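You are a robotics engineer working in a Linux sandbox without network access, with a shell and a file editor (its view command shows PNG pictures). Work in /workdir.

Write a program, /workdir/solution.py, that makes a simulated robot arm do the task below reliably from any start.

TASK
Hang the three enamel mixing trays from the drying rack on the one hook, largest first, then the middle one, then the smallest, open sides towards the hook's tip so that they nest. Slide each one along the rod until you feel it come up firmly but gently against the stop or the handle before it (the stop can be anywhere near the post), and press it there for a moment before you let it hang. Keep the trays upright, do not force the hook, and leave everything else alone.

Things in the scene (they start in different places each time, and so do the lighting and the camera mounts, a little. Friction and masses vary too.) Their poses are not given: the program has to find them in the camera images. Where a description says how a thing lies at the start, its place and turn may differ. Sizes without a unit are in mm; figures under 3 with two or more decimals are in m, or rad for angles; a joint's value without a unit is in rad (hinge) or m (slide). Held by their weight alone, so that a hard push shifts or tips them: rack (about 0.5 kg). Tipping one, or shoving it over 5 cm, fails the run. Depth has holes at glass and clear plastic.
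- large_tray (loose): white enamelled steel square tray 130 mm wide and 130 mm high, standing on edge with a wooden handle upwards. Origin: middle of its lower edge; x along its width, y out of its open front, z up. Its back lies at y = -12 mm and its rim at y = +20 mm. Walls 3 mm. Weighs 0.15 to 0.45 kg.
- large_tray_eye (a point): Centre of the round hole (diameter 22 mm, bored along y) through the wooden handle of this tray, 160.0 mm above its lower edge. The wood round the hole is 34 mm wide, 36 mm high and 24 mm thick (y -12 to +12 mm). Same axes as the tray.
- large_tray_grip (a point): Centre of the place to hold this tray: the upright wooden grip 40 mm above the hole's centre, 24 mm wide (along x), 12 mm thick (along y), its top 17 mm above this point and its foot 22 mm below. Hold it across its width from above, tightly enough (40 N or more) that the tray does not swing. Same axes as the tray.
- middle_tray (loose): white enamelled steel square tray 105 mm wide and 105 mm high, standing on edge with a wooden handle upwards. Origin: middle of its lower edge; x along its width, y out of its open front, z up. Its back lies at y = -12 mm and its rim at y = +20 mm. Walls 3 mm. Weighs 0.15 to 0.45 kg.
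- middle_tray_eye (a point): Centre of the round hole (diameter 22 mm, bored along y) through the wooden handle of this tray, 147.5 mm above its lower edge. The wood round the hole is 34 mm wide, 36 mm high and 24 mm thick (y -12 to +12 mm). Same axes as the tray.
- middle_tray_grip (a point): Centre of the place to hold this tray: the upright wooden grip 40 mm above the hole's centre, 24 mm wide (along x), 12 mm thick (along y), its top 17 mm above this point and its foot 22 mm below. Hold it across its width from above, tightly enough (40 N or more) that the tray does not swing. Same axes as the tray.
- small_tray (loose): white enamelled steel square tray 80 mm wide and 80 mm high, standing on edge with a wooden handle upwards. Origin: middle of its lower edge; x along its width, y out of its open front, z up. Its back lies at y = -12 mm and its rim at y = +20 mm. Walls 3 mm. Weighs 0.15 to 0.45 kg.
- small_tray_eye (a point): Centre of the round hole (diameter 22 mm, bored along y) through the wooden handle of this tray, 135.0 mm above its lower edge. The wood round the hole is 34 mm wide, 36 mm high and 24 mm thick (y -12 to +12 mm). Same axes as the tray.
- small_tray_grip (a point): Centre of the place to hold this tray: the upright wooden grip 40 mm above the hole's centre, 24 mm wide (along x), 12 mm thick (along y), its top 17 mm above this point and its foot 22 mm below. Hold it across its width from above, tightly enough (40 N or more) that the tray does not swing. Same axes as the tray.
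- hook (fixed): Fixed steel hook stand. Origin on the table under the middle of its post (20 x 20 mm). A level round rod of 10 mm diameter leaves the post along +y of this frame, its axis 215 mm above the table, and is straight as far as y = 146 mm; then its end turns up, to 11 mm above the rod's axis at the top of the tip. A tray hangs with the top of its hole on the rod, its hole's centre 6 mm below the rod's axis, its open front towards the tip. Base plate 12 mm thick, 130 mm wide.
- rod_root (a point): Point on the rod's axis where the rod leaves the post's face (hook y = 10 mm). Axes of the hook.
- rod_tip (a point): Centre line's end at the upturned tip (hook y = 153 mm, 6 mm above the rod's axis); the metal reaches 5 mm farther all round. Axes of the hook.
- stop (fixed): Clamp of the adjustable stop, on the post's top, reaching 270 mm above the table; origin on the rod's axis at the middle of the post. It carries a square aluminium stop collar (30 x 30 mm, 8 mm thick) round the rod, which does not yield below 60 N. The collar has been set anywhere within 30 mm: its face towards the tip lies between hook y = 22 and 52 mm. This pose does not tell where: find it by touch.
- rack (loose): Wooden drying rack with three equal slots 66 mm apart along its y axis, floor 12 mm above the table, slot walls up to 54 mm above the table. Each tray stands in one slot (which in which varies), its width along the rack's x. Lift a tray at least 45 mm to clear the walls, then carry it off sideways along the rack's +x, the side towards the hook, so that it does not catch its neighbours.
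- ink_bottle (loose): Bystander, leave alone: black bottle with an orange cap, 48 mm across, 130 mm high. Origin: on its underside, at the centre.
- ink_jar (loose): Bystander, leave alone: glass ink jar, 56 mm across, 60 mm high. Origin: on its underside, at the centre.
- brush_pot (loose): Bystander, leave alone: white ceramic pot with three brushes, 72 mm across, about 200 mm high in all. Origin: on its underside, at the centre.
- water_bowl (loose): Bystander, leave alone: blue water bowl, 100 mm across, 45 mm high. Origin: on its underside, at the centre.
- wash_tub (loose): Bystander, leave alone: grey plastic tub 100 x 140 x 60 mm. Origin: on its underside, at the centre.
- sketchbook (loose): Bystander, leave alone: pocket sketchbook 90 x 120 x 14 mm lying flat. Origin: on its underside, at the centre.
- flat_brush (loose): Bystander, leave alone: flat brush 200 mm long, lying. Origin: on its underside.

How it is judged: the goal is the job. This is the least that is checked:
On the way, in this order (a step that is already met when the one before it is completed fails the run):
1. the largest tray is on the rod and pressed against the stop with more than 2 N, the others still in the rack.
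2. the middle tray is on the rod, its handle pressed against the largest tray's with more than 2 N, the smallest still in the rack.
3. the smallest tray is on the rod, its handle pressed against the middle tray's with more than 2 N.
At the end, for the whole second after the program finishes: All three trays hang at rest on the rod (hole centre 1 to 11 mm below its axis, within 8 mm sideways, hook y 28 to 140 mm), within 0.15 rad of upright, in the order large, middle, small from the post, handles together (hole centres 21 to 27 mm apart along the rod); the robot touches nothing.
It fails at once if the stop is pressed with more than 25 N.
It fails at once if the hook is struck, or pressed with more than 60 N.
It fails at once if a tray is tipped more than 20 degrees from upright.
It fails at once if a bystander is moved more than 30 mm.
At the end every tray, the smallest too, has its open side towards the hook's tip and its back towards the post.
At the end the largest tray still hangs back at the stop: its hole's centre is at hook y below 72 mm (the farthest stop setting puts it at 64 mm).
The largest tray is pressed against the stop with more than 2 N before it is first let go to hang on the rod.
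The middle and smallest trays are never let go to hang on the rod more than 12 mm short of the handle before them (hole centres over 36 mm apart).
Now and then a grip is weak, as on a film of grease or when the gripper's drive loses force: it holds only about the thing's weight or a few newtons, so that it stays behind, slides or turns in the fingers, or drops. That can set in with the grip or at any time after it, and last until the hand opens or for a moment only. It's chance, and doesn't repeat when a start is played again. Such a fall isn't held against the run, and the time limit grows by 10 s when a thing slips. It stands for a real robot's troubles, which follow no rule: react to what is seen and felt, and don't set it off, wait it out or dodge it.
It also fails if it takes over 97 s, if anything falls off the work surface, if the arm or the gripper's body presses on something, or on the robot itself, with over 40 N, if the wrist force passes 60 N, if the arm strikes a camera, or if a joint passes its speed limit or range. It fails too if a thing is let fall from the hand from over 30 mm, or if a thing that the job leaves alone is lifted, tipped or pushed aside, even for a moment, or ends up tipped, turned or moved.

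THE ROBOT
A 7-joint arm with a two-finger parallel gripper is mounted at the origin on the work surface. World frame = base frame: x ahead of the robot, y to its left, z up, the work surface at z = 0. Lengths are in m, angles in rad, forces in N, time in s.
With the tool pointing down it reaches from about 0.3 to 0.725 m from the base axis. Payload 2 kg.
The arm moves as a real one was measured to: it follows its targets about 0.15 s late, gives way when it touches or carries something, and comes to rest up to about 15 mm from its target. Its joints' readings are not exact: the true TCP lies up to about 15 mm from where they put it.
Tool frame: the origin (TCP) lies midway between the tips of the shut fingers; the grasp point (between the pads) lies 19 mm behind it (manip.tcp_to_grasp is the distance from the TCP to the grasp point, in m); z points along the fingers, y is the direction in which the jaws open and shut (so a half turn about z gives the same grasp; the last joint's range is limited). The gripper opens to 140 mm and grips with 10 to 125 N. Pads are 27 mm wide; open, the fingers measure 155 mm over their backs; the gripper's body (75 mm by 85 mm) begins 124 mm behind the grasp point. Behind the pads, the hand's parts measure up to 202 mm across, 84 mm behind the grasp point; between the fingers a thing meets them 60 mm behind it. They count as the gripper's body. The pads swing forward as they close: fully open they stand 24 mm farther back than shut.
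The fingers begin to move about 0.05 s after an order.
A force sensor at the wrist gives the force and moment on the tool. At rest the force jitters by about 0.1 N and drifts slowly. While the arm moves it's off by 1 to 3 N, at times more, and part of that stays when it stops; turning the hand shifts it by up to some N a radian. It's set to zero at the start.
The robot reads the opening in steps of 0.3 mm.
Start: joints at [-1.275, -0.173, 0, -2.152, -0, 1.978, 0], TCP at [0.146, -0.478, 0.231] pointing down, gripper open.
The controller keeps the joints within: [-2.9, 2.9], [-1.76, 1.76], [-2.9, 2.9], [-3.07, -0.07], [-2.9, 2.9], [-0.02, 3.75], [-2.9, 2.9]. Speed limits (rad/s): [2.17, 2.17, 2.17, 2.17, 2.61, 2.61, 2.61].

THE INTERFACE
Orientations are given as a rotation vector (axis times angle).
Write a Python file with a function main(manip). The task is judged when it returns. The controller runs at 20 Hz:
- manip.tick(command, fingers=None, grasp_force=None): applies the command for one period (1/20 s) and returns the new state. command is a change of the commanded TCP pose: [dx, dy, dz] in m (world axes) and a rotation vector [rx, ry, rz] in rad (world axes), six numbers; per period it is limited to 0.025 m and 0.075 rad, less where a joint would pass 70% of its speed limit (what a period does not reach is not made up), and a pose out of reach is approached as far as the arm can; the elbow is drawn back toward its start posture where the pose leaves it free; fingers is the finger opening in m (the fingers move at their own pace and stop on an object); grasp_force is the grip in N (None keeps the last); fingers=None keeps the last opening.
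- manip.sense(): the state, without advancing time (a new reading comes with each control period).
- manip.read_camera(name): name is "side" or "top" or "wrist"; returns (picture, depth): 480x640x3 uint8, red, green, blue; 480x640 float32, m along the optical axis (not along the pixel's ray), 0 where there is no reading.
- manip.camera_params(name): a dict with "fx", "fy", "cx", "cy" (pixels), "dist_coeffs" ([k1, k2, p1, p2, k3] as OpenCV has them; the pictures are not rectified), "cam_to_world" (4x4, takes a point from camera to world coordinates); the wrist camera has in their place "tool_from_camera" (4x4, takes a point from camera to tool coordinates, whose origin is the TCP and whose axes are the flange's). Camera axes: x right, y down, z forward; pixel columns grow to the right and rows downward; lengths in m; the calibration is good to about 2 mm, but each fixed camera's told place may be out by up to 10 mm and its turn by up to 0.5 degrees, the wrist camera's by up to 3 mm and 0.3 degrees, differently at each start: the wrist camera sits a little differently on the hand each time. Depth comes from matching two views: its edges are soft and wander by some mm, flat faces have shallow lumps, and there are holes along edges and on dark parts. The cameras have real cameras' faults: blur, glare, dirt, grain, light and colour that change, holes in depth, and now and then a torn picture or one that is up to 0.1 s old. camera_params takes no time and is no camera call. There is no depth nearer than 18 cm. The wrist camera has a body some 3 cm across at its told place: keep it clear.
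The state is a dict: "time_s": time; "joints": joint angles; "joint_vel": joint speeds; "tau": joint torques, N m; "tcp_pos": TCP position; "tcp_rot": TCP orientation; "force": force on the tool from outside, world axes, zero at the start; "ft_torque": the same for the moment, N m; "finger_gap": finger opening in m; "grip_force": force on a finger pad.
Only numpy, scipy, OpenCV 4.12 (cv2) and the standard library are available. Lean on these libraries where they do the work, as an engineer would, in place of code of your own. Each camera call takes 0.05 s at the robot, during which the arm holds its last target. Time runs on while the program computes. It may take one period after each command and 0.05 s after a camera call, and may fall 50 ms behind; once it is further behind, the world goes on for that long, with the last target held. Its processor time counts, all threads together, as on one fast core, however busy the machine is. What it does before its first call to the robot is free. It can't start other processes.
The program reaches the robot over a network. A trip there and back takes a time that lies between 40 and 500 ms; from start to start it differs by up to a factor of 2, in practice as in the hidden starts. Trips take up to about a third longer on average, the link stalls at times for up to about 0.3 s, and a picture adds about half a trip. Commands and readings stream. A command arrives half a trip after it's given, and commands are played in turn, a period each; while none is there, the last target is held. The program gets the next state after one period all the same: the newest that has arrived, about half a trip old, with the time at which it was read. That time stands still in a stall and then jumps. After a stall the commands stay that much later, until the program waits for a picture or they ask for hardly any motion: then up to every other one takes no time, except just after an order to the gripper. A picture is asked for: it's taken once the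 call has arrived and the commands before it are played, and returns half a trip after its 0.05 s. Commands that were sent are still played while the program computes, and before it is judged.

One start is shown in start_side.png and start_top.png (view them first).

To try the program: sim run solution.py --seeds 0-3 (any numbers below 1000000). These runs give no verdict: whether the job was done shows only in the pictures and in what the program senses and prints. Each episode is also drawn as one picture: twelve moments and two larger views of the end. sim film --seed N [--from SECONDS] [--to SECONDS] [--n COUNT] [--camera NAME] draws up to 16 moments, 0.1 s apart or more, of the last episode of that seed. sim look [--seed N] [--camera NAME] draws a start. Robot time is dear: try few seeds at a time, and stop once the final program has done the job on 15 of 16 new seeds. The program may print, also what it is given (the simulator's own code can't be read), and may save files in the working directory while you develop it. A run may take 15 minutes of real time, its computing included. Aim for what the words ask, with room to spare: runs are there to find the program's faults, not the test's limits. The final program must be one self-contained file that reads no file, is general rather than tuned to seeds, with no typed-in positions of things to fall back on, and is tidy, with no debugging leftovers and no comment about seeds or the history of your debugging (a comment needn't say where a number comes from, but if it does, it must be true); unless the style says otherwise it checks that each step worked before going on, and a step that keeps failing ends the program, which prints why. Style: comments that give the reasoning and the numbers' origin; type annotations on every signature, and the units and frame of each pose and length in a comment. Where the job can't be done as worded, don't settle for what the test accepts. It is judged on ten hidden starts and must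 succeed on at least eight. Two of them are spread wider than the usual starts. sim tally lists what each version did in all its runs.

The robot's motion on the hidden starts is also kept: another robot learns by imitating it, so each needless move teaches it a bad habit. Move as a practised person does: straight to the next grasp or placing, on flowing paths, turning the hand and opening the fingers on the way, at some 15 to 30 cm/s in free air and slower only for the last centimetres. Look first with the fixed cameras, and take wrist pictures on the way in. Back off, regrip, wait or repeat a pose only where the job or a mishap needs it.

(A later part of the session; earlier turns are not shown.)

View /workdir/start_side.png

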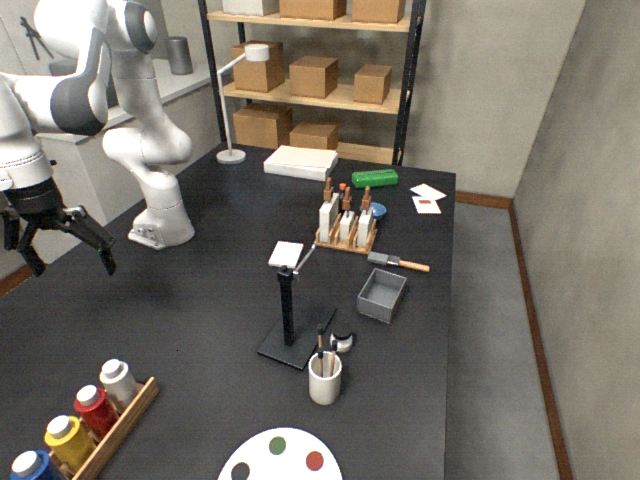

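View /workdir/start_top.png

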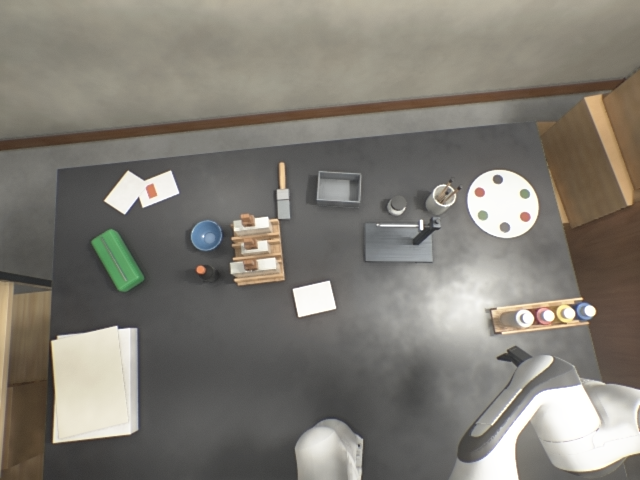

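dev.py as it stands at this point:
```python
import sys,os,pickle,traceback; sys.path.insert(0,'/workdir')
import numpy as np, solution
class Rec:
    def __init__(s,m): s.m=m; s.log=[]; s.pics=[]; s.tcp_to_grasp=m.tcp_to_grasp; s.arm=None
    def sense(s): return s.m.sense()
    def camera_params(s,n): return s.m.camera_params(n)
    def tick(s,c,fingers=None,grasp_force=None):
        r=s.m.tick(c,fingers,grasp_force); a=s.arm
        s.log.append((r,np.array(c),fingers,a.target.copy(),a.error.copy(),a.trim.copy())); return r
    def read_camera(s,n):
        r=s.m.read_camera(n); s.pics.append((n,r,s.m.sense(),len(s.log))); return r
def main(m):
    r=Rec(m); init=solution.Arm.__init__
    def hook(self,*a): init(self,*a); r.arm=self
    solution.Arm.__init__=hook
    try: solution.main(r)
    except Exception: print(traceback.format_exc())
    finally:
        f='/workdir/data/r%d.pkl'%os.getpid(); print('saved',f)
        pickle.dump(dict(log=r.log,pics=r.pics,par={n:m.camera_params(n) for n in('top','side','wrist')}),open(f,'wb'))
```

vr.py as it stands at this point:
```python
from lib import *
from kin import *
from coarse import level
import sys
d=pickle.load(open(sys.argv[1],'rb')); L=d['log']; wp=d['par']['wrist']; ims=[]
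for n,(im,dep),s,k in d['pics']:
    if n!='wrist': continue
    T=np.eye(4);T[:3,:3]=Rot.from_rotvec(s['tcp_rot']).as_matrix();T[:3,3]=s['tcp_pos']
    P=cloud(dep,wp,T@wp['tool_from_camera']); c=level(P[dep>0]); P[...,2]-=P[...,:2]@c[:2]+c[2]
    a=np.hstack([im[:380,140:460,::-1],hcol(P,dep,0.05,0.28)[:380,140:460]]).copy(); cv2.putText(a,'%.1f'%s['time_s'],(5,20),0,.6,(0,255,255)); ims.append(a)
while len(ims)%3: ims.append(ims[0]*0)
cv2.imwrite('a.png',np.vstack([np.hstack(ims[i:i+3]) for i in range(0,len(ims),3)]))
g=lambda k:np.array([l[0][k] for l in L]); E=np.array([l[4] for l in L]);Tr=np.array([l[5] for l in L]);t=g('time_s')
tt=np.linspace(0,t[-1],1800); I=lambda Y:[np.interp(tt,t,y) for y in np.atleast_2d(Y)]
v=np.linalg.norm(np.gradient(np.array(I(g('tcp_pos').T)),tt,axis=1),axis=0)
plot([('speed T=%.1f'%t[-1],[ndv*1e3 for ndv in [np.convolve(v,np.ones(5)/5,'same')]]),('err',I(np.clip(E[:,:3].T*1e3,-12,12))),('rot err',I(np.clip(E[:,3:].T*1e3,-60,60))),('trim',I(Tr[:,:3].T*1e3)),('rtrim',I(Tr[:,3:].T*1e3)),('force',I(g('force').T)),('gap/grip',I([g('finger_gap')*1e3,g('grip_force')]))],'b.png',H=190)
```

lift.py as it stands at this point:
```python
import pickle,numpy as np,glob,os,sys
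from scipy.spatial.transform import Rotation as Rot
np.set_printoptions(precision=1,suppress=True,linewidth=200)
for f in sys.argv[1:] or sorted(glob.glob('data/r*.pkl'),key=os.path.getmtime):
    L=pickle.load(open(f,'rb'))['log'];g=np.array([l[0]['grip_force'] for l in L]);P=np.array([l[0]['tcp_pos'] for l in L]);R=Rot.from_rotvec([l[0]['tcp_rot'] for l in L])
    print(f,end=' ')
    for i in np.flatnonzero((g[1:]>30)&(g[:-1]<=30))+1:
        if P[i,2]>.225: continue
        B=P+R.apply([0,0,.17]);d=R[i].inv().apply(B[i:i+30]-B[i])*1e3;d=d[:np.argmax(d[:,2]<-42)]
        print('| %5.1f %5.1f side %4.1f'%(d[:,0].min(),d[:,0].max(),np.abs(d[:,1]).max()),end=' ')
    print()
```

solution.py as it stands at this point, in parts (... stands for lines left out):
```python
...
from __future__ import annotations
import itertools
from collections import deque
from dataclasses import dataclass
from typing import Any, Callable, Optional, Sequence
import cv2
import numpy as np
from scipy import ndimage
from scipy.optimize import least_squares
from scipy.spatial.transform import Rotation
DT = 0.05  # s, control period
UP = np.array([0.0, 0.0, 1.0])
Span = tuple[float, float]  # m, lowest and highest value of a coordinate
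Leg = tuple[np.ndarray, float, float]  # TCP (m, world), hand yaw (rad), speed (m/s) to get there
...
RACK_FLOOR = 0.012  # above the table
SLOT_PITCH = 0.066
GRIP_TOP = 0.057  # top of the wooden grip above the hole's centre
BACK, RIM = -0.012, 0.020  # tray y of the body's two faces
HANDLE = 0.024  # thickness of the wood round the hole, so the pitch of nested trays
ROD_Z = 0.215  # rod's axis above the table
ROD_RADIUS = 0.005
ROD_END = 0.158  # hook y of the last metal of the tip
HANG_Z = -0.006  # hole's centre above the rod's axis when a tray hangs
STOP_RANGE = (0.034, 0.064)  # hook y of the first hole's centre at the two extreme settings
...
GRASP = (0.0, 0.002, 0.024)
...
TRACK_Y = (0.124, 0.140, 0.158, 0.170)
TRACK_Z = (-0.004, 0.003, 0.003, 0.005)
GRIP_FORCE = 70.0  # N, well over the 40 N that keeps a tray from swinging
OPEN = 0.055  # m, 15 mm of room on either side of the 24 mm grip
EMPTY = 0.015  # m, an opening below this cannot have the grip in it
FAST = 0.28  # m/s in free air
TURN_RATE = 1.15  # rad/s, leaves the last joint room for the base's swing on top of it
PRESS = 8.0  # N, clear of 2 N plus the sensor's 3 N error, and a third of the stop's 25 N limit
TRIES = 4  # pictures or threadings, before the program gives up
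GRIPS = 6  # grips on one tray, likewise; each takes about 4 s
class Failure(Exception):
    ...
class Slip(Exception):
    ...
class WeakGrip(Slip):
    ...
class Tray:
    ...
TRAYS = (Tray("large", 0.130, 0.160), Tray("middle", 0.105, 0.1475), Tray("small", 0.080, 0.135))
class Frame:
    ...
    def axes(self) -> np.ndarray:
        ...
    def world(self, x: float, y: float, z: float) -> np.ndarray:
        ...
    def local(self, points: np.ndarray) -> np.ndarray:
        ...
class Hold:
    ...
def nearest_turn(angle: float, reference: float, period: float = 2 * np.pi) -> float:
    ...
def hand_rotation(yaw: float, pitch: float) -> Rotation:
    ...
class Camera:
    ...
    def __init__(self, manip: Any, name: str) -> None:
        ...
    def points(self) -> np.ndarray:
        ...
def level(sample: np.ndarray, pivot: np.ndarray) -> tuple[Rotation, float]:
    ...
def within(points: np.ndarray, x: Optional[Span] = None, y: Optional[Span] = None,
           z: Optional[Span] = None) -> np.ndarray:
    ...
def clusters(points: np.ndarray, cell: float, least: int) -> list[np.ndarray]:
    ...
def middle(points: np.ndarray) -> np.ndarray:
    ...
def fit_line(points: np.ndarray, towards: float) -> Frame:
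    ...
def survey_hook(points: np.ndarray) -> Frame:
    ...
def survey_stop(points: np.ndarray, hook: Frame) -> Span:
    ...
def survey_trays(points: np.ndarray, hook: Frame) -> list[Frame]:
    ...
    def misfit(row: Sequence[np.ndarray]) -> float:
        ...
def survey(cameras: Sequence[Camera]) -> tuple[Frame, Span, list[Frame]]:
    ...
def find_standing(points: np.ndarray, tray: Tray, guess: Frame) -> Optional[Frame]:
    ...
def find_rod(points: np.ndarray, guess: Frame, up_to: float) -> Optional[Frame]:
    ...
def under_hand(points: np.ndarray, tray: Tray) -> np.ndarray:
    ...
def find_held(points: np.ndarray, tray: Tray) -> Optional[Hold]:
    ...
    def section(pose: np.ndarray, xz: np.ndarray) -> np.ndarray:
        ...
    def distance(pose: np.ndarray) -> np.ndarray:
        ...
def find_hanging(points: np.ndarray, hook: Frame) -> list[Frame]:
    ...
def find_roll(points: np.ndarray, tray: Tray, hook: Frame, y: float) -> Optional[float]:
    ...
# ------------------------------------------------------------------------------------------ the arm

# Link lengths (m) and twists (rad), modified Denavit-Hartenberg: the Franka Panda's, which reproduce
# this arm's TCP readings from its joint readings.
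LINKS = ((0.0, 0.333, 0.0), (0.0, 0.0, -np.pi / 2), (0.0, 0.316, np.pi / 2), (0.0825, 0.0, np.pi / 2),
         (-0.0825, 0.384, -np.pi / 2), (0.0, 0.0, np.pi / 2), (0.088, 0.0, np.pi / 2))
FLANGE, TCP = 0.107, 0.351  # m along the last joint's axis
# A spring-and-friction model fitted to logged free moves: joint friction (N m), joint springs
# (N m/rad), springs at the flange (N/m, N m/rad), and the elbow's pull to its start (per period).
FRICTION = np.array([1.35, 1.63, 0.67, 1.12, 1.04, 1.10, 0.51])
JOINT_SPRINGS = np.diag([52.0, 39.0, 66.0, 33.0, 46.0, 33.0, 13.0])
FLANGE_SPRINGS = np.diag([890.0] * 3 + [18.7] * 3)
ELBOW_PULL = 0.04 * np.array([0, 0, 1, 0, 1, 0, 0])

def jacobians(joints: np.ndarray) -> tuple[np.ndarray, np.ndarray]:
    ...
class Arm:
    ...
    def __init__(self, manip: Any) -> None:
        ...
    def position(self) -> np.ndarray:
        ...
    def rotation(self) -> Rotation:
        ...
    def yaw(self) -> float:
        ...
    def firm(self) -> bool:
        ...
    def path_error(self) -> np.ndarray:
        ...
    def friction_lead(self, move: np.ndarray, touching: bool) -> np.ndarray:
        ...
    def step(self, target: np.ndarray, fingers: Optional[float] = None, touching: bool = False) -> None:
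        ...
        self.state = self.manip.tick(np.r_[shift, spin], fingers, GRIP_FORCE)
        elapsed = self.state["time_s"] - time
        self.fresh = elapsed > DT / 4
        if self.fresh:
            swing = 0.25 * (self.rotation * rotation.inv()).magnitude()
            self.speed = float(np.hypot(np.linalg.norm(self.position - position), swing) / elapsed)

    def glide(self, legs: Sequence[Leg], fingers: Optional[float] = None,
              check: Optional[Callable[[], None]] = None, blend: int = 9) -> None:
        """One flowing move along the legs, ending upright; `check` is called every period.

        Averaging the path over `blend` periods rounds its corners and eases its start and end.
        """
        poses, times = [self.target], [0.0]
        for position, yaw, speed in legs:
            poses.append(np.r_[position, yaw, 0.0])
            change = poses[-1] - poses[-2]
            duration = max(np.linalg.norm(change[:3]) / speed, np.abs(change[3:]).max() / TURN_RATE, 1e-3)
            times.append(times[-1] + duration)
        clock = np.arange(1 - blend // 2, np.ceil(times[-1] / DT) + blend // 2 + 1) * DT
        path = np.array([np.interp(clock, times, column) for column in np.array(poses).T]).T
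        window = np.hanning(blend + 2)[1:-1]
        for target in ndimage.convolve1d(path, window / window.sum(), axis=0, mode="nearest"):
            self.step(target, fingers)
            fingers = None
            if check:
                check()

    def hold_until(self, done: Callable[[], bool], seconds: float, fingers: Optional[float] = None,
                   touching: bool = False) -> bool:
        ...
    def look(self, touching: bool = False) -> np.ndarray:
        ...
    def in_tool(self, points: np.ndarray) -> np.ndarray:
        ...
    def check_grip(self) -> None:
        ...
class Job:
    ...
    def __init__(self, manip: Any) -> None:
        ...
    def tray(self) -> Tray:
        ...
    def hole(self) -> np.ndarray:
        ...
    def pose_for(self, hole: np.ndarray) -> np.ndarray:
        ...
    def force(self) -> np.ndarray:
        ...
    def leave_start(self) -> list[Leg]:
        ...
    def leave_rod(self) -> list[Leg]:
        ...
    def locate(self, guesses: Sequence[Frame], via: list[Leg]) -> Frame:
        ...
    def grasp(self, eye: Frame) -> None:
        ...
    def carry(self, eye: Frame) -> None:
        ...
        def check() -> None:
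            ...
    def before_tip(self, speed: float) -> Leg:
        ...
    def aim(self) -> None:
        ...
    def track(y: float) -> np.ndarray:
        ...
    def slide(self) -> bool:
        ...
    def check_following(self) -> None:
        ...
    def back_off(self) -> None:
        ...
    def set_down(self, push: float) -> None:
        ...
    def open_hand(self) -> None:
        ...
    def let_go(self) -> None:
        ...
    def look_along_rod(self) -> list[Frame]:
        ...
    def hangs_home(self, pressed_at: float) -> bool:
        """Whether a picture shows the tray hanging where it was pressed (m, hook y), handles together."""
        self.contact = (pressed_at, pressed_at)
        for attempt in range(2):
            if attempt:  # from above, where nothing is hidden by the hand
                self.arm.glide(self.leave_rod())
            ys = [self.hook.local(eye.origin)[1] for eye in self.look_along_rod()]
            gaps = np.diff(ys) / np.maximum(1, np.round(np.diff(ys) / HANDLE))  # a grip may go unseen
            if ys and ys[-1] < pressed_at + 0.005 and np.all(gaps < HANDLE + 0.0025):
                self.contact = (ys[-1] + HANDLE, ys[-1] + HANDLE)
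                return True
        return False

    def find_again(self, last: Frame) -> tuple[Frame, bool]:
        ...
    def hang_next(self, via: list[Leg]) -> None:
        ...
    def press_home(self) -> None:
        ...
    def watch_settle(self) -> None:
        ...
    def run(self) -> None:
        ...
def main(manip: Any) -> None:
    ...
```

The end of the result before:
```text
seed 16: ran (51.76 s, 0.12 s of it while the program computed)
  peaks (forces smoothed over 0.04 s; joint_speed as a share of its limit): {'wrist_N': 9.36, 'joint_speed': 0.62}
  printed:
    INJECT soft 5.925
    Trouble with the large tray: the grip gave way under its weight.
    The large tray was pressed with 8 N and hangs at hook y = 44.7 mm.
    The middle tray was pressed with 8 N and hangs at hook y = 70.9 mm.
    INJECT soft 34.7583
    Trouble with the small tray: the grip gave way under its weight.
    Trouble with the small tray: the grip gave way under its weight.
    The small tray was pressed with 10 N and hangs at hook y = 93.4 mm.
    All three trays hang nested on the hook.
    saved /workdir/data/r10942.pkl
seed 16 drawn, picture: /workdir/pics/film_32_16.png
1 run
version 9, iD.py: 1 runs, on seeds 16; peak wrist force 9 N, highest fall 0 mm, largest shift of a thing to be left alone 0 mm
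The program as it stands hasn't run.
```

```bash
cd /workdir; sim run solution.py --seeds 100-107 | grep -v "printed:"; sim tally | tail -1
```

```text
seed 100: ran (40.58 s, 0.07 s of it while the program computed)
  peaks (forces smoothed over 0.04 s; joint_speed as a share of its limit): {'wrist_N': 8.3, 'joint_speed': 0.62}
    The large tray was pressed with 8 N and hangs at hook y = 51.0 mm.
    The middle tray was pressed with 8 N and hangs at hook y = 75.2 mm.
    The small tray was pressed with 8 N and hangs at hook y = 99.6 mm.
    All three trays hang nested on the hook.
seed 101: ran (42.63 s, 0.07 s of it while the program computed)
  peaks (forces smoothed over 0.04 s; joint_speed as a share of its limit): {'wrist_N': 8.43, 'joint_speed': 0.59}
    The large tray was pressed with 8 N and hangs at hook y = 39.0 mm.
    The middle tray was pressed with 8 N and hangs at hook y = 64.1 mm.
    The small tray was pressed with 7 N and hangs at hook y = 87.9 mm.
    All three trays hang nested on the hook.
seed 102: ran (43.25 s, 0.07 s of it while the program computed)
  peaks (forces smoothed over 0.04 s; joint_speed as a share of its limit): {'wrist_N': 9.63, 'joint_speed': 0.58}
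    The large tray was pressed with 10 N and hangs at hook y = 36.9 mm.
    The middle tray was pressed with 8 N and hangs at hook y = 61.6 mm.
    The small tray was pressed with 8 N and hangs at hook y = 86.3 mm.
    All three trays hang nested on the hook.
seed 103: ran (42.43 s, 0.07 s of it while the program computed)
  peaks (forces smoothed over 0.04 s; joint_speed as a share of its limit): {'wrist_N': 8.57, 'joint_speed': 0.6}
    The large tray was pressed with 8 N and hangs at hook y = 37.1 mm.
    The middle tray was pressed with 8 N and hangs at hook y = 61.7 mm.
    The small tray was pressed with 9 N and hangs at hook y = 85.9 mm.
    All three trays hang nested on the hook.
seed 104: ran (40.69 s, 0.05 s of it while the program computed)
  peaks (forces smoothed over 0.04 s; joint_speed as a share of its limit): {'wrist_N': 9.54, 'joint_speed': 0.61}
    The large tray was pressed with 8 N and hangs at hook y = 60.3 mm.
    The middle tray was pressed with 9 N and hangs at hook y = 84.9 mm.
    The small tray was pressed with 8 N and hangs at hook y = 110.0 mm.
    All three trays hang nested on the hook.
seed 105: ran (52.36 s, 0.06 s of it while the program computed)
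  peaks (forces smoothed over 0.04 s; joint_speed as a share of its limit): {'wrist_N': 9.5, 'joint_speed': 0.61}
    Trouble with the large tray: the hand did not get round the grip.
    The large tray was pressed with 9 N and hangs at hook y = 37.2 mm.
    The middle tray was pressed with 9 N and hangs at hook y = 62.4 mm.
    The small tray was pressed with 9 N and hangs at hook y = 88.3 mm.
    All three trays hang nested on the hook.
seed 106: ran (42.73 s, 0.07 s of it while the program computed)
  peaks (forces smoothed over 0.04 s; joint_speed as a share of its limit): {'wrist_N': 9.92, 'joint_speed': 0.61}
    The large tray was pressed with 8 N and hangs at hook y = 62.0 mm.
    The middle tray was pressed with 8 N and hangs at hook y = 85.8 mm.
    The small tray was pressed with 9 N and hangs at hook y = 110.7 mm.
    All three trays hang nested on the hook.
seed 107: ran (45.28 s, 0.07 s of it while the program computed)
  peaks (forces smoothed over 0.04 s; joint_speed as a share of its limit): {'wrist_N': 10.48, 'joint_speed': 0.65}
    The large tray was pressed with 9 N and hangs at hook y = 37.2 mm.
    The middle tray was pressed with 8 N and hangs at hook y = 60.4 mm.
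    The small tray was pressed with 10 N and hangs at hook y = 83.7 mm.
    All three trays hang nested on the hook.
seed 100 drawn, picture: /workdir/pics/film_40_100.png
seed 101 drawn, picture: /workdir/pics/film_40_101.png
seed 102 drawn, picture: /workdir/pics/film_40_102.png
seed 103 drawn, picture: /workdir/pics/film_40_103.png
seed 104 drawn, picture: /workdir/pics/film_40_104.png
seed 105 drawn, picture: /workdir/pics/film_40_105.png
seed 106 drawn, picture: /workdir/pics/film_40_106.png
seed 107 drawn, picture: /workdir/pics/film_40_107.png
8 run
version 10, solution.py as it stands: 8 runs, on seeds 100-107; peak wrist force 10 N, highest fall 0 mm, largest shift of a thing to be left alone 0 mm
```

```bash
cd /workdir; sim run dev.py --seeds 105 > o.txt; cat o.txt; f=$(grep -o 'data/r.*pkl' o.txt); python3 vr.py $f; python3 - $f <<'E'
import pickle,numpy as np,sys
np.set_printoptions(precision=2,suppress=True,linewidth=220)
L=pickle.load(open(sys.argv[1],'rb'))['log']
for l in L[::4]:
    s=l[0]
    if 2.5<s['time_s']<12: print('%.2f'%s['time_s'],(s['tcp_pos']*1e3).round(),(l[3][:3]*1e3).round(),(l[4]*1e3).round(),(l[5]*1e3).round(),s['joints'],s['force'].round())
E
```

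View /workdir/pics/film_40_105.png

```text
seed 105: ran (52.42 s, 0.12 s of it while the program computed)
  peaks (forces smoothed over 0.04 s; joint_speed as a share of its limit): {'wrist_N': 9.5, 'joint_speed': 0.61}
  printed:
    Trouble with the large tray: the hand did not get round the grip.
    The large tray was pressed with 9 N and hangs at hook y = 37.2 mm.
    The middle tray was pressed with 9 N and hangs at hook y = 62.4 mm.
    The small tray was pressed with 9 N and hangs at hook y = 88.3 mm.
    All three trays hang nested on the hook.
    saved /workdir/data/r25622.pkl
seed 105 drawn, picture: /workdir/pics/film_41_105.png
1 run
2.66 [449. -29. 311.] [489.  32. 305.] [ 2. -1.  1.  8. 11.  0.] [-0.  0.  1.  2.  0.  0.] [-0.6  -0.41  0.44 -2.13  0.17  1.77  0.34] [-4. -1. -0.]
2.78 [467.   4. 308.] [518.  79. 300.] [ 4. -2.  1. -9. 13. -0.] [-0.  0.  1.  2.  1.  0.] [-0.55 -0.36  0.47 -2.09  0.17  1.78  0.38] [-3.  0.  1.]
3.07 [501.  62. 302.] [547. 127. 295.] [ 5. -3.  0. -2.  8. -0.] [-0. -0.  1.  2.  1.  0.] [-0.46 -0.22  0.52 -1.99  0.11  1.8   0.45] [-5. -1. -1.]
3.27 [526. 101. 299.] [576. 174. 290.] [ 3. -2.  0. -0.  8. -0.] [ 0. -0.  1.  2.  2.  0.] [-0.39 -0.12  0.55 -1.9   0.06  1.81  0.5 ] [-4. -2.  0.]
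3.46 [554. 148. 294.] [605. 222. 285.] [ 5. -3. -1. -0. 14. -0.] [ 0. -0.  1.  2.  2.  0.] [-0.3   0.01  0.57 -1.78 -0.01  1.81  0.55] [-5. -0. -0.]
3.66 [587. 197. 289.] [635. 269. 281.] [ 2. -1. -1. -7. 31. -0.] [ 1. -0.  1.  1.  3.  0.] [-0.2   0.17  0.57 -1.63 -0.09  1.81  0.59] [-4. -2. -0.]
3.86 [612. 244. 286.] [662. 314. 276.] [  5.  -3.  -2. -14.  22.  -0.] [ 1. -1.  1.  1.  5.  0.] [-0.07  0.33  0.55 -1.43 -0.17  1.74  0.61] [-5. -2.  1.]
4.05 [637. 284. 282.] [673. 331. 274.] [  4.  -3.  -3. -11.  18.  -0.] [ 1. -1.  0. -0.  6.  0.] [ 0.05  0.51  0.53 -1.19 -0.25  1.65  0.61] [-4. -1.  1.]
4.25 [646. 308. 261.] [673. 332. 274.] [  8.  -4.  10.  12. -14.  -0.] [ 2. -1.  1.  0.  6. -0.] [ 0.17  0.68  0.5  -0.94 -0.31  1.53  0.59] [-4. -0.  1.]
4.47 [661. 320. 261.] [673. 332. 274.] [ 11.  -4.  25.  21. -48.  -1.] [ 5. -3.  7.  7. -6. -0.] [ 0.24  0.8   0.47 -0.72 -0.32  1.45  0.56] [-4. -2. -1.]
4.65 [673. 313. 287.] [673. 332. 274.] [ -6.   7.  -9. -11.  12.  15.] [ 5. -2.  8.  6. -8.  1.] [ 0.24  0.79  0.45 -0.68 -0.32  1.45  0.55] [-4. -1.  1.]
4.87 [668. 314. 288.] [673. 332. 274.] [  3.  19. -17. -15.  14.  31.] [ 5.  3.  3.  2. -3. 10.] [ 0.25  0.77  0.43 -0.7  -0.29  1.45  0.54] [-5. -2.  0.]
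5.04 [665. 317. 279.] [673. 332. 274.] [ 8. 15. -6.  1. -0. 23.] [ 7.  8.  0. -0. -2. 17.] [ 0.28  0.79  0.39 -0.69 -0.28  1.44  0.54] [-5. -1. -0.]
5.53 [671. 326. 273.] [672. 331. 264.] [  3.   6.   1.   2. -33.  10.] [ 8. 12. -0.  1. -8. 22.] [ 0.36  0.87  0.27 -0.54 -0.2   1.39  0.5 ] [-5. -3.  0.]
5.72 [670. 326. 277.] [661. 325. 246.] [  2.   6.  -3.   1. -30.   7.] [  9.  13.  -0.   2. -16.  24.] [ 0.38  0.88  0.24 -0.49 -0.19  1.37  0.49] [-5. -2. -0.]
5.92 [660. 326. 265.] [652. 319. 222.] [  7.   3.  -5.   8. -54.   0.] [ 10.  14.  -1.   2. -25.  25.] [ 0.41  0.98  0.23 -0.34 -0.19  1.28  0.49] [-6. -1. -1.]
6.12 [668. 327. 241.] [652. 319. 203.] [ -7.  -3.   4.  12. -56.  -0.] [ 10.  14.  -1.   4. -36.  25.] [ 0.43  1.08  0.21 -0.21 -0.2   1.27  0.48] [-4. -2. -0.]
6.30 [670. 329. 228.] [652. 319. 196.] [-17.  -9.   4.  14. -52.  -0.] [  7.  13.   0.   7. -47.  25.] [ 0.44  1.13  0.21 -0.17 -0.2   1.27  0.48] [-5. -2. -1.]
6.52 [671. 331. 222.] [652. 319. 196.] [-18. -12.   0.  11. -53.  -1.] [  2.  10.   1.  11. -61.  25.] [ 0.44  1.15  0.21 -0.14 -0.2   1.27  0.48] [-5. -2. -1.]
6.72 [673. 332. 227.] [652. 319. 196.] [-20. -13.   0.   6. -45.  -7.] [ -4.   6.   1.  13. -76.  23.] [ 0.44  1.15  0.21 -0.13 -0.2   1.27  0.48] [-5. -2.  1.]
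6.92 [673. 332. 229.] [652. 319. 196.] [-21. -13. -20.   3. -38.  -6.] [-10.   2.  -3.  14. -87.  21.] [ 0.44  1.15  0.21 -0.12 -0.2   1.27  0.48] [-5. -2.  0.]
7.12 [673. 332. 227.] [652. 319. 196.] [-21. -13. -24.   6. -36.  -6.] [-17.  -2. -11.  16. -98.  19.] [ 0.44  1.15  0.21 -0.12 -0.2   1.27  0.48] [-5. -2.  1.]
7.33 [673. 331. 219.] [652. 319. 196.] [-21. -12. -16.  14. -43.  -6.] [ -23.   -6.  -16.   19. -110.   17.] [ 0.44  1.16  0.21 -0.12 -0.21  1.27  0.48] [-4. -2. -0.]
7.52 [675. 331. 217.] [652. 319. 196.] [-23. -12. -13.  16. -41.  -6.] [ -30.   -9.  -20.   24. -123.   16.] [ 0.44  1.16  0.21 -0.12 -0.21  1.27  0.48] [-5. -2.  0.]
7.72 [677. 332. 219.] [652. 319. 196.] [-25. -12. -14.  15. -34.  -6.] [ -37.  -13.  -24.   28. -134.   14.] [ 0.45  1.16  0.21 -0.12 -0.21  1.28  0.48] [-5. -2. -0.]
7.92 [677. 332. 219.] [652. 319. 196.] [-25. -12. -14.  15. -32.  -6.] [ -42.  -15.  -28.   31. -142.   13.] [ 0.45  1.17  0.21 -0.12 -0.22  1.28  0.48] [-5. -2.  0.]
8.12 [678. 332. 217.] [654. 319. 206.] [-26. -12. -13.  16. -31.  -6.] [ -50.  -19.  -32.   36. -151.   11.] [ 0.45  1.17  0.21 -0.12 -0.22  1.28  0.48] [-5. -2. -0.]
8.32 [679. 331. 219.] [664. 319. 248.] [-24. -12.  -3.  17. -29.  -5.] [ -56.  -22.  -34.   40. -158.   10.] [ 0.45  1.17  0.21 -0.12 -0.22  1.28  0.48] [-6. -2. -1.]
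8.52 [696. 335. 240.] [670. 319. 273.] [-30. -15.   7.   0.   9.  -1.] [ -60.  -24.  -33.   42. -160.    9.] [ 0.44  1.12  0.21 -0.17 -0.22  1.34  0.48] [-5. -2. -1.]
8.72 [696. 335. 275.] [670. 319. 274.] [-31. -18.   7. -14.  45.  -5.] [ -66.  -27.  -32.   40. -153.    9.] [ 0.42  0.99  0.19 -0.32 -0.18  1.38  0.48] [-6. -3.  2.]
8.92 [687. 329. 280.] [670. 319. 274.] [-19. -12.   0.  -0.  30. -13.] [ -72.  -31.  -31.   38. -143.    6.] [ 0.41  0.9   0.18 -0.47 -0.17  1.41  0.48] [-5. -1. -0.]
9.12 [680. 320. 274.] [670. 319. 274.] [-12.  -4.   2.  19.  -0. -14.] [ -76.  -33.  -30.   42. -140.    2.] [ 0.4   0.85  0.16 -0.57 -0.16  1.43  0.48] [-5. -2. -1.]
9.32 [680. 321. 277.] [670. 319. 274.] [-10.  -1.   6.  13.  -1.  -1.] [ -80.  -33.  -29.   48. -140.   -0.] [ 0.39  0.8   0.15 -0.65 -0.13  1.47  0.49] [-5. -2.  0.]
9.53 [675. 321. 280.] [670. 319. 274.] [-7. -2.  3. -3. -1.  6.] [ -82.  -34.  -28.   48. -140.    1.] [ 0.38  0.75  0.14 -0.73 -0.11  1.5   0.5 ] [-5. -2. -0.]
9.93 [670. 318. 279.] [669. 319. 272.] [ 0.  0.  3. -3. -4.  3.] [ -83.  -34.  -27.   47. -141.    2.] [ 0.39  0.71  0.13 -0.8  -0.1   1.53  0.5 ] [-5. -2. -0.]
10.13 [669. 318. 279.] [660. 318. 252.] [-0.  1.  2. -0. -3.  3.] [ -83.  -34.  -26.   47. -142.    3.] [ 0.39  0.7   0.13 -0.81 -0.1   1.53  0.5 ] [-5. -2.  0.]
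10.32 [669. 322. 268.] [651. 317. 226.] [-3. -2.  1.  1. -2. -0.] [ -83.  -34.  -26.   47. -143.    3.] [ 0.4   0.69  0.12 -0.86 -0.09  1.57  0.5 ] [-4. -2.  2.]
10.53 [661. 324. 238.] [650. 317. 206.] [-8. -6.  4. -3. -7.  0.] [ -84.  -35.  -25.   47. -143.    3.] [ 0.4   0.63  0.11 -1.03 -0.08  1.67  0.51] [-5. -2.  0.]
10.72 [653. 318. 219.] [650. 317. 196.] [ -4.  -2.  -0.   5. -13.   1.] [ -85.  -36.  -25.   47. -146.    3.] [ 0.4   0.58  0.1  -1.16 -0.08  1.75  0.51] [-6. -1.  0.]
10.93 [649. 316. 205.] [650. 317. 196.] [ 0.  1.  0.  7. -8. -0.] [ -86.  -35.  -25.   49. -148.    4.] [ 0.4   0.55  0.09 -1.25 -0.08  1.81  0.51] [-5. -2. -1.]
11.12 [648. 315. 200.] [650. 317. 196.] [ 2.  2.  4.  7. -2. -3.] [ -86.  -35.  -25.   49. -148.    4.] [ 0.4   0.54  0.09 -1.28 -0.08  1.84  0.51] [-5. -2. -0.]
11.12 [648. 315. 200.] [650. 317. 196.] [ 2.  2.  4.  6.  0. -3.] [ -86.  -35.  -25.   49. -148.    4.] [ 0.4   0.54  0.09 -1.28 -0.08  1.84  0.51] [-5. -2. -0.]
11.53 [648. 314. 203.] [650. 317. 197.] [2. 3. 1. 6. 4. 1.] [ -85.  -35.  -25.   50. -148.    4.] [ 0.41  0.53  0.08 -1.29 -0.07  1.84  0.51] [-5. -2.  1.]
11.73 [648. 314. 203.] [649. 317. 212.] [2. 3. 1. 6. 4. 2.] [ -85.  -34.  -25.   52. -146.    4.] [ 0.41  0.53  0.07 -1.29 -0.07  1.84  0.51] [-5. -2.  1.]
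11.91 [648. 314. 203.] [649. 316. 242.] [2. 3. 1. 5. 4. 4.] [ -84.  -33.  -24.   53. -145.    5.] [ 0.41  0.53  0.07 -1.29 -0.07  1.84  0.51] [-5. -2. -3.]
```

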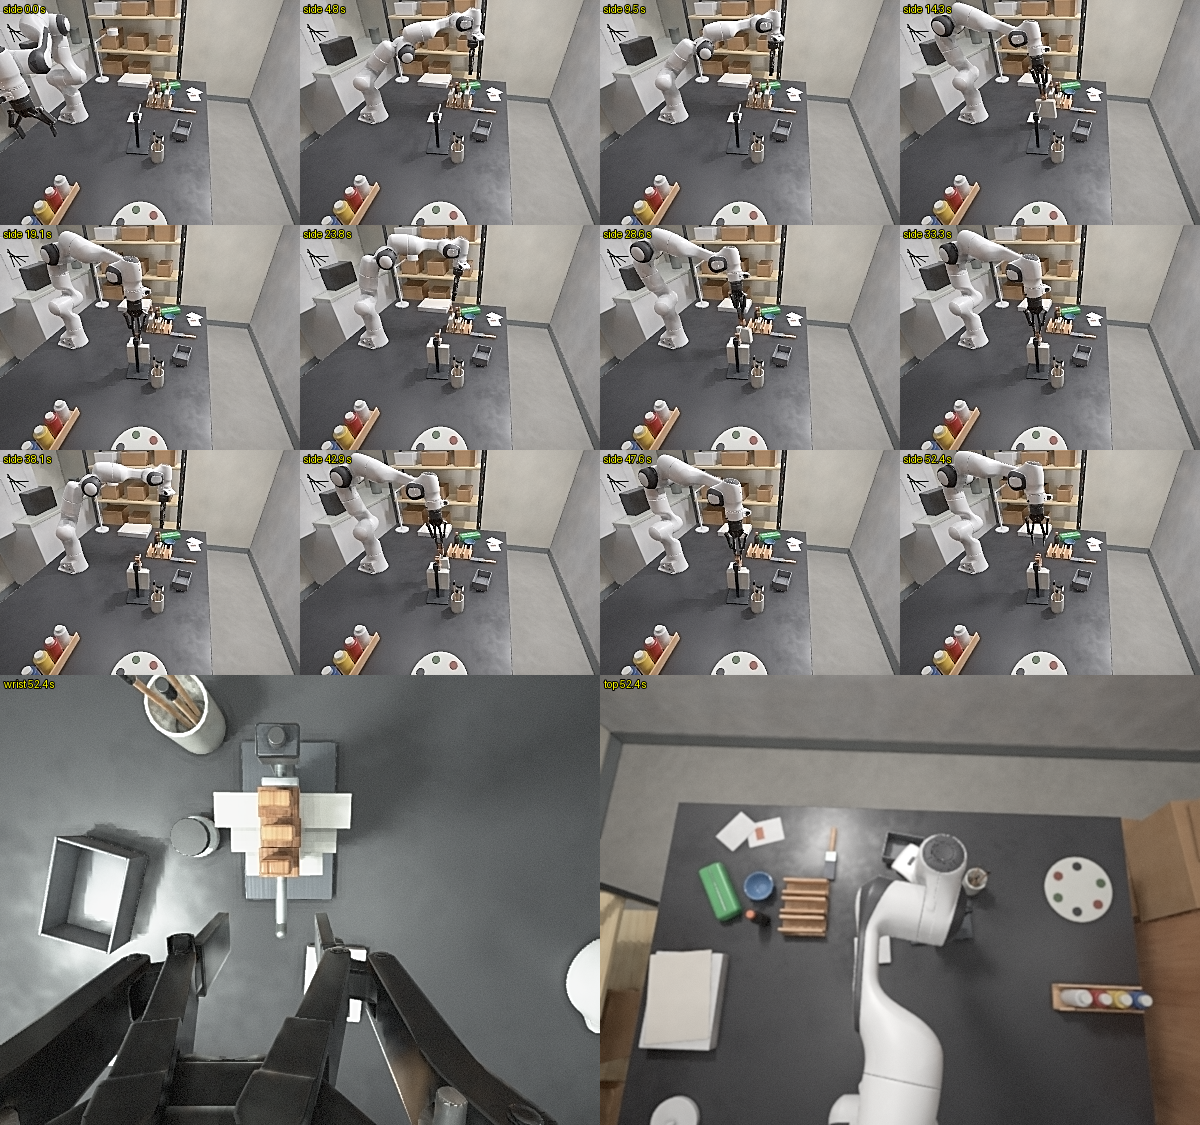

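```bash
cd /workdir; python3 - <<'E'
s=open('solution.py').read()
def rep(a,b):
    global s
    assert s.count(a)==1,a
    s=s.replace(a,b)
rep('''# A spring-and-friction''','''REACH = 0.70  # m from shoulder to wrist; by the links the elbow is straight at 0.719
# A spring-and-friction''')
rep('''    def glide(self''','''    def reachable(self, pose: np.ndarray) -> np.ndarray:
        """The hand pose, leaning outwards if the elbow would otherwise straighten and might flip over."""
        fingers = (self.tilt.inv() * hand_rotation(*pose[3:])).apply(UP)
        x, y, z = pose[:3] + self.floor * UP - TCP * fingers  # the last joint, base frame
        excess = max(0.0, np.hypot(np.hypot(x, y) - LINKS[6][0], z - LINKS[0][1]) - REACH)
        outwards = np.cos(pose[3] - np.arctan2(y, x))  # the share of a lean that acts along the arm
        return pose - np.r_[np.zeros(4), excess / TCP * outwards / max(outwards ** 2, 0.25)]

    def glide(self''')
rep("            self.step(target, fingers)\n","            self.step(self.reachable(target), fingers)\n")
rep("gaps < HANDLE + 0.0025","gaps < HANDLE + 0.002")
open('solution.py','w').write(s)
E
echo "# v2" >> dev.py; sim run dev.py --seeds 105 > o.txt; cat o.txt; f=$(grep -o 'data/r.*pkl' o.txt); python3 lift.py $f; python3 vr.py $f; python3 - $f <<'E'
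import pickle,numpy as np,sys
np.set_printoptions(precision=2,suppress=True,linewidth=220)
L=pickle.load(open(sys.argv[1],'rb'))['log']
for l in L[::5]:
    s=l[0]
    if 3.5<s['time_s']<8.5: print('%.2f'%s['time_s'],(s['tcp_pos']*1e3).round(),(l[3]*1e3).round(),(l[4]*1e3).round(),s['joints'][3].round(2))
E
sim tally | tail -2
```

View /workdir/b.png

```text
seed 105: ran (46.95 s, 0.11 s of it while the program computed)
  peaks (forces smoothed over 0.04 s; joint_speed as a share of its limit): {'wrist_N': 10.48, 'joint_speed': 0.61}
  printed:
    The large tray was pressed with 10 N and hangs at hook y = 40.1 mm.
    The middle tray was pressed with 9 N and hangs at hook y = 63.1 mm.
    The small tray was pressed with 8 N and hangs at hook y = 87.7 mm.
    All three trays hang nested on the hook.
    saved /workdir/data/r26024.pkl
seed 105 drawn, picture: /workdir/pics/film_42_105.png
1 run
data/r26024.pkl |  -0.1   3.2 side  3.6 |  -3.0   0.3 side  2.2 |  -0.3   1.4 side  1.1 
3.52 [563. 162. 293.] [ 613.  234.  284. -141.    0.] [ 5. -3. -1. -1. 17. -0.] -1.74
3.77 [600. 223. 287.] [649. 293. 278. -49.   0.] [  3.  -2.  -1. -12.  29.  -0.] -1.53
4.01 [633. 276. 283.] [672. 330. 274.   9. -70.] [  5.  -3.  -3. -13.  20.  -0.] -1.24
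4.25 [658. 316. 267.] [673. 332. 274.  12. -76.] [ 3. -1.  7. -8. 21. -0.] -1.05
4.51 [667. 321. 277.] [673. 332. 274.  12. -76.] [ 1. -0.  1. -2. 18. -0.] -1.0
5.03 [669. 322. 273.] [673. 332. 268.  12. -75.] [  4.  12.  -0.   5. -52.  15.] -0.92
5.28 [670. 327. 273.] [661. 326. 248.  -3. -36.] [  3.   6.   0.   2. -48.  10.] -0.91
5.53 [662. 326. 254.] [651. 321. 219. -15.  -0.] [  0.   0.  -1.  -4. -39.  -0.] -0.98
5.77 [654. 319. 222.] [651. 321. 198. -15.   0.] [ -3.   1.   0.   1. -33.   3.] -1.09
6.02 [650. 319. 202.] [651. 321. 195. -15.   0.] [  0.   1.   0.   1. -30.   1.] -1.18
6.27 [649. 318. 200.] [651. 321. 195. -15.   0.] [  1.   2.   2.   1. -16.   4.] -1.23
6.52 [649. 316. 201.] [651. 320. 197. -15.   0.] [  2.   4.   0.   3. -14.  11.] -1.24
6.78 [649. 317. 201.] [650. 320. 218. -15.   0.] [  2.   4.   0.   2. -13.   7.] -1.24
7.02 [650. 320. 217.] [650. 316. 258. -15.   0.] [ 0.  1. -0. -1. -6.  3.] -1.21
7.26 [649. 314. 260.] [649. 266. 270. -15.   0.] [ 1.  2.  0. -2.  1.  4.] -1.12
7.52 [656. 267. 275.] [644. 203. 270.  43.   0.] [-6.  0.  0.  1.  8.  4.] -1.16
7.77 [652. 197. 273.] [625. 166. 268. 300.   0.] [ -9.   1.   3.  12. -21.  -0.] -1.29
8.03 [629. 166. 273.] [604. 132. 265. 587.   0.] [ -4.   3.   1.  12. -26.  -0.] -1.46
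8.27 [606. 134. 270.] [583.  99. 263. 875.   0.] [ -0.   0.   1.  20. -23.  -0.] -1.61
version 11, dev.py: 1 runs, on seeds 105; peak wrist force 10 N, highest fall 0 mm, largest shift of a thing to be left alone 0 mm
The program as it stands hasn't run.
```

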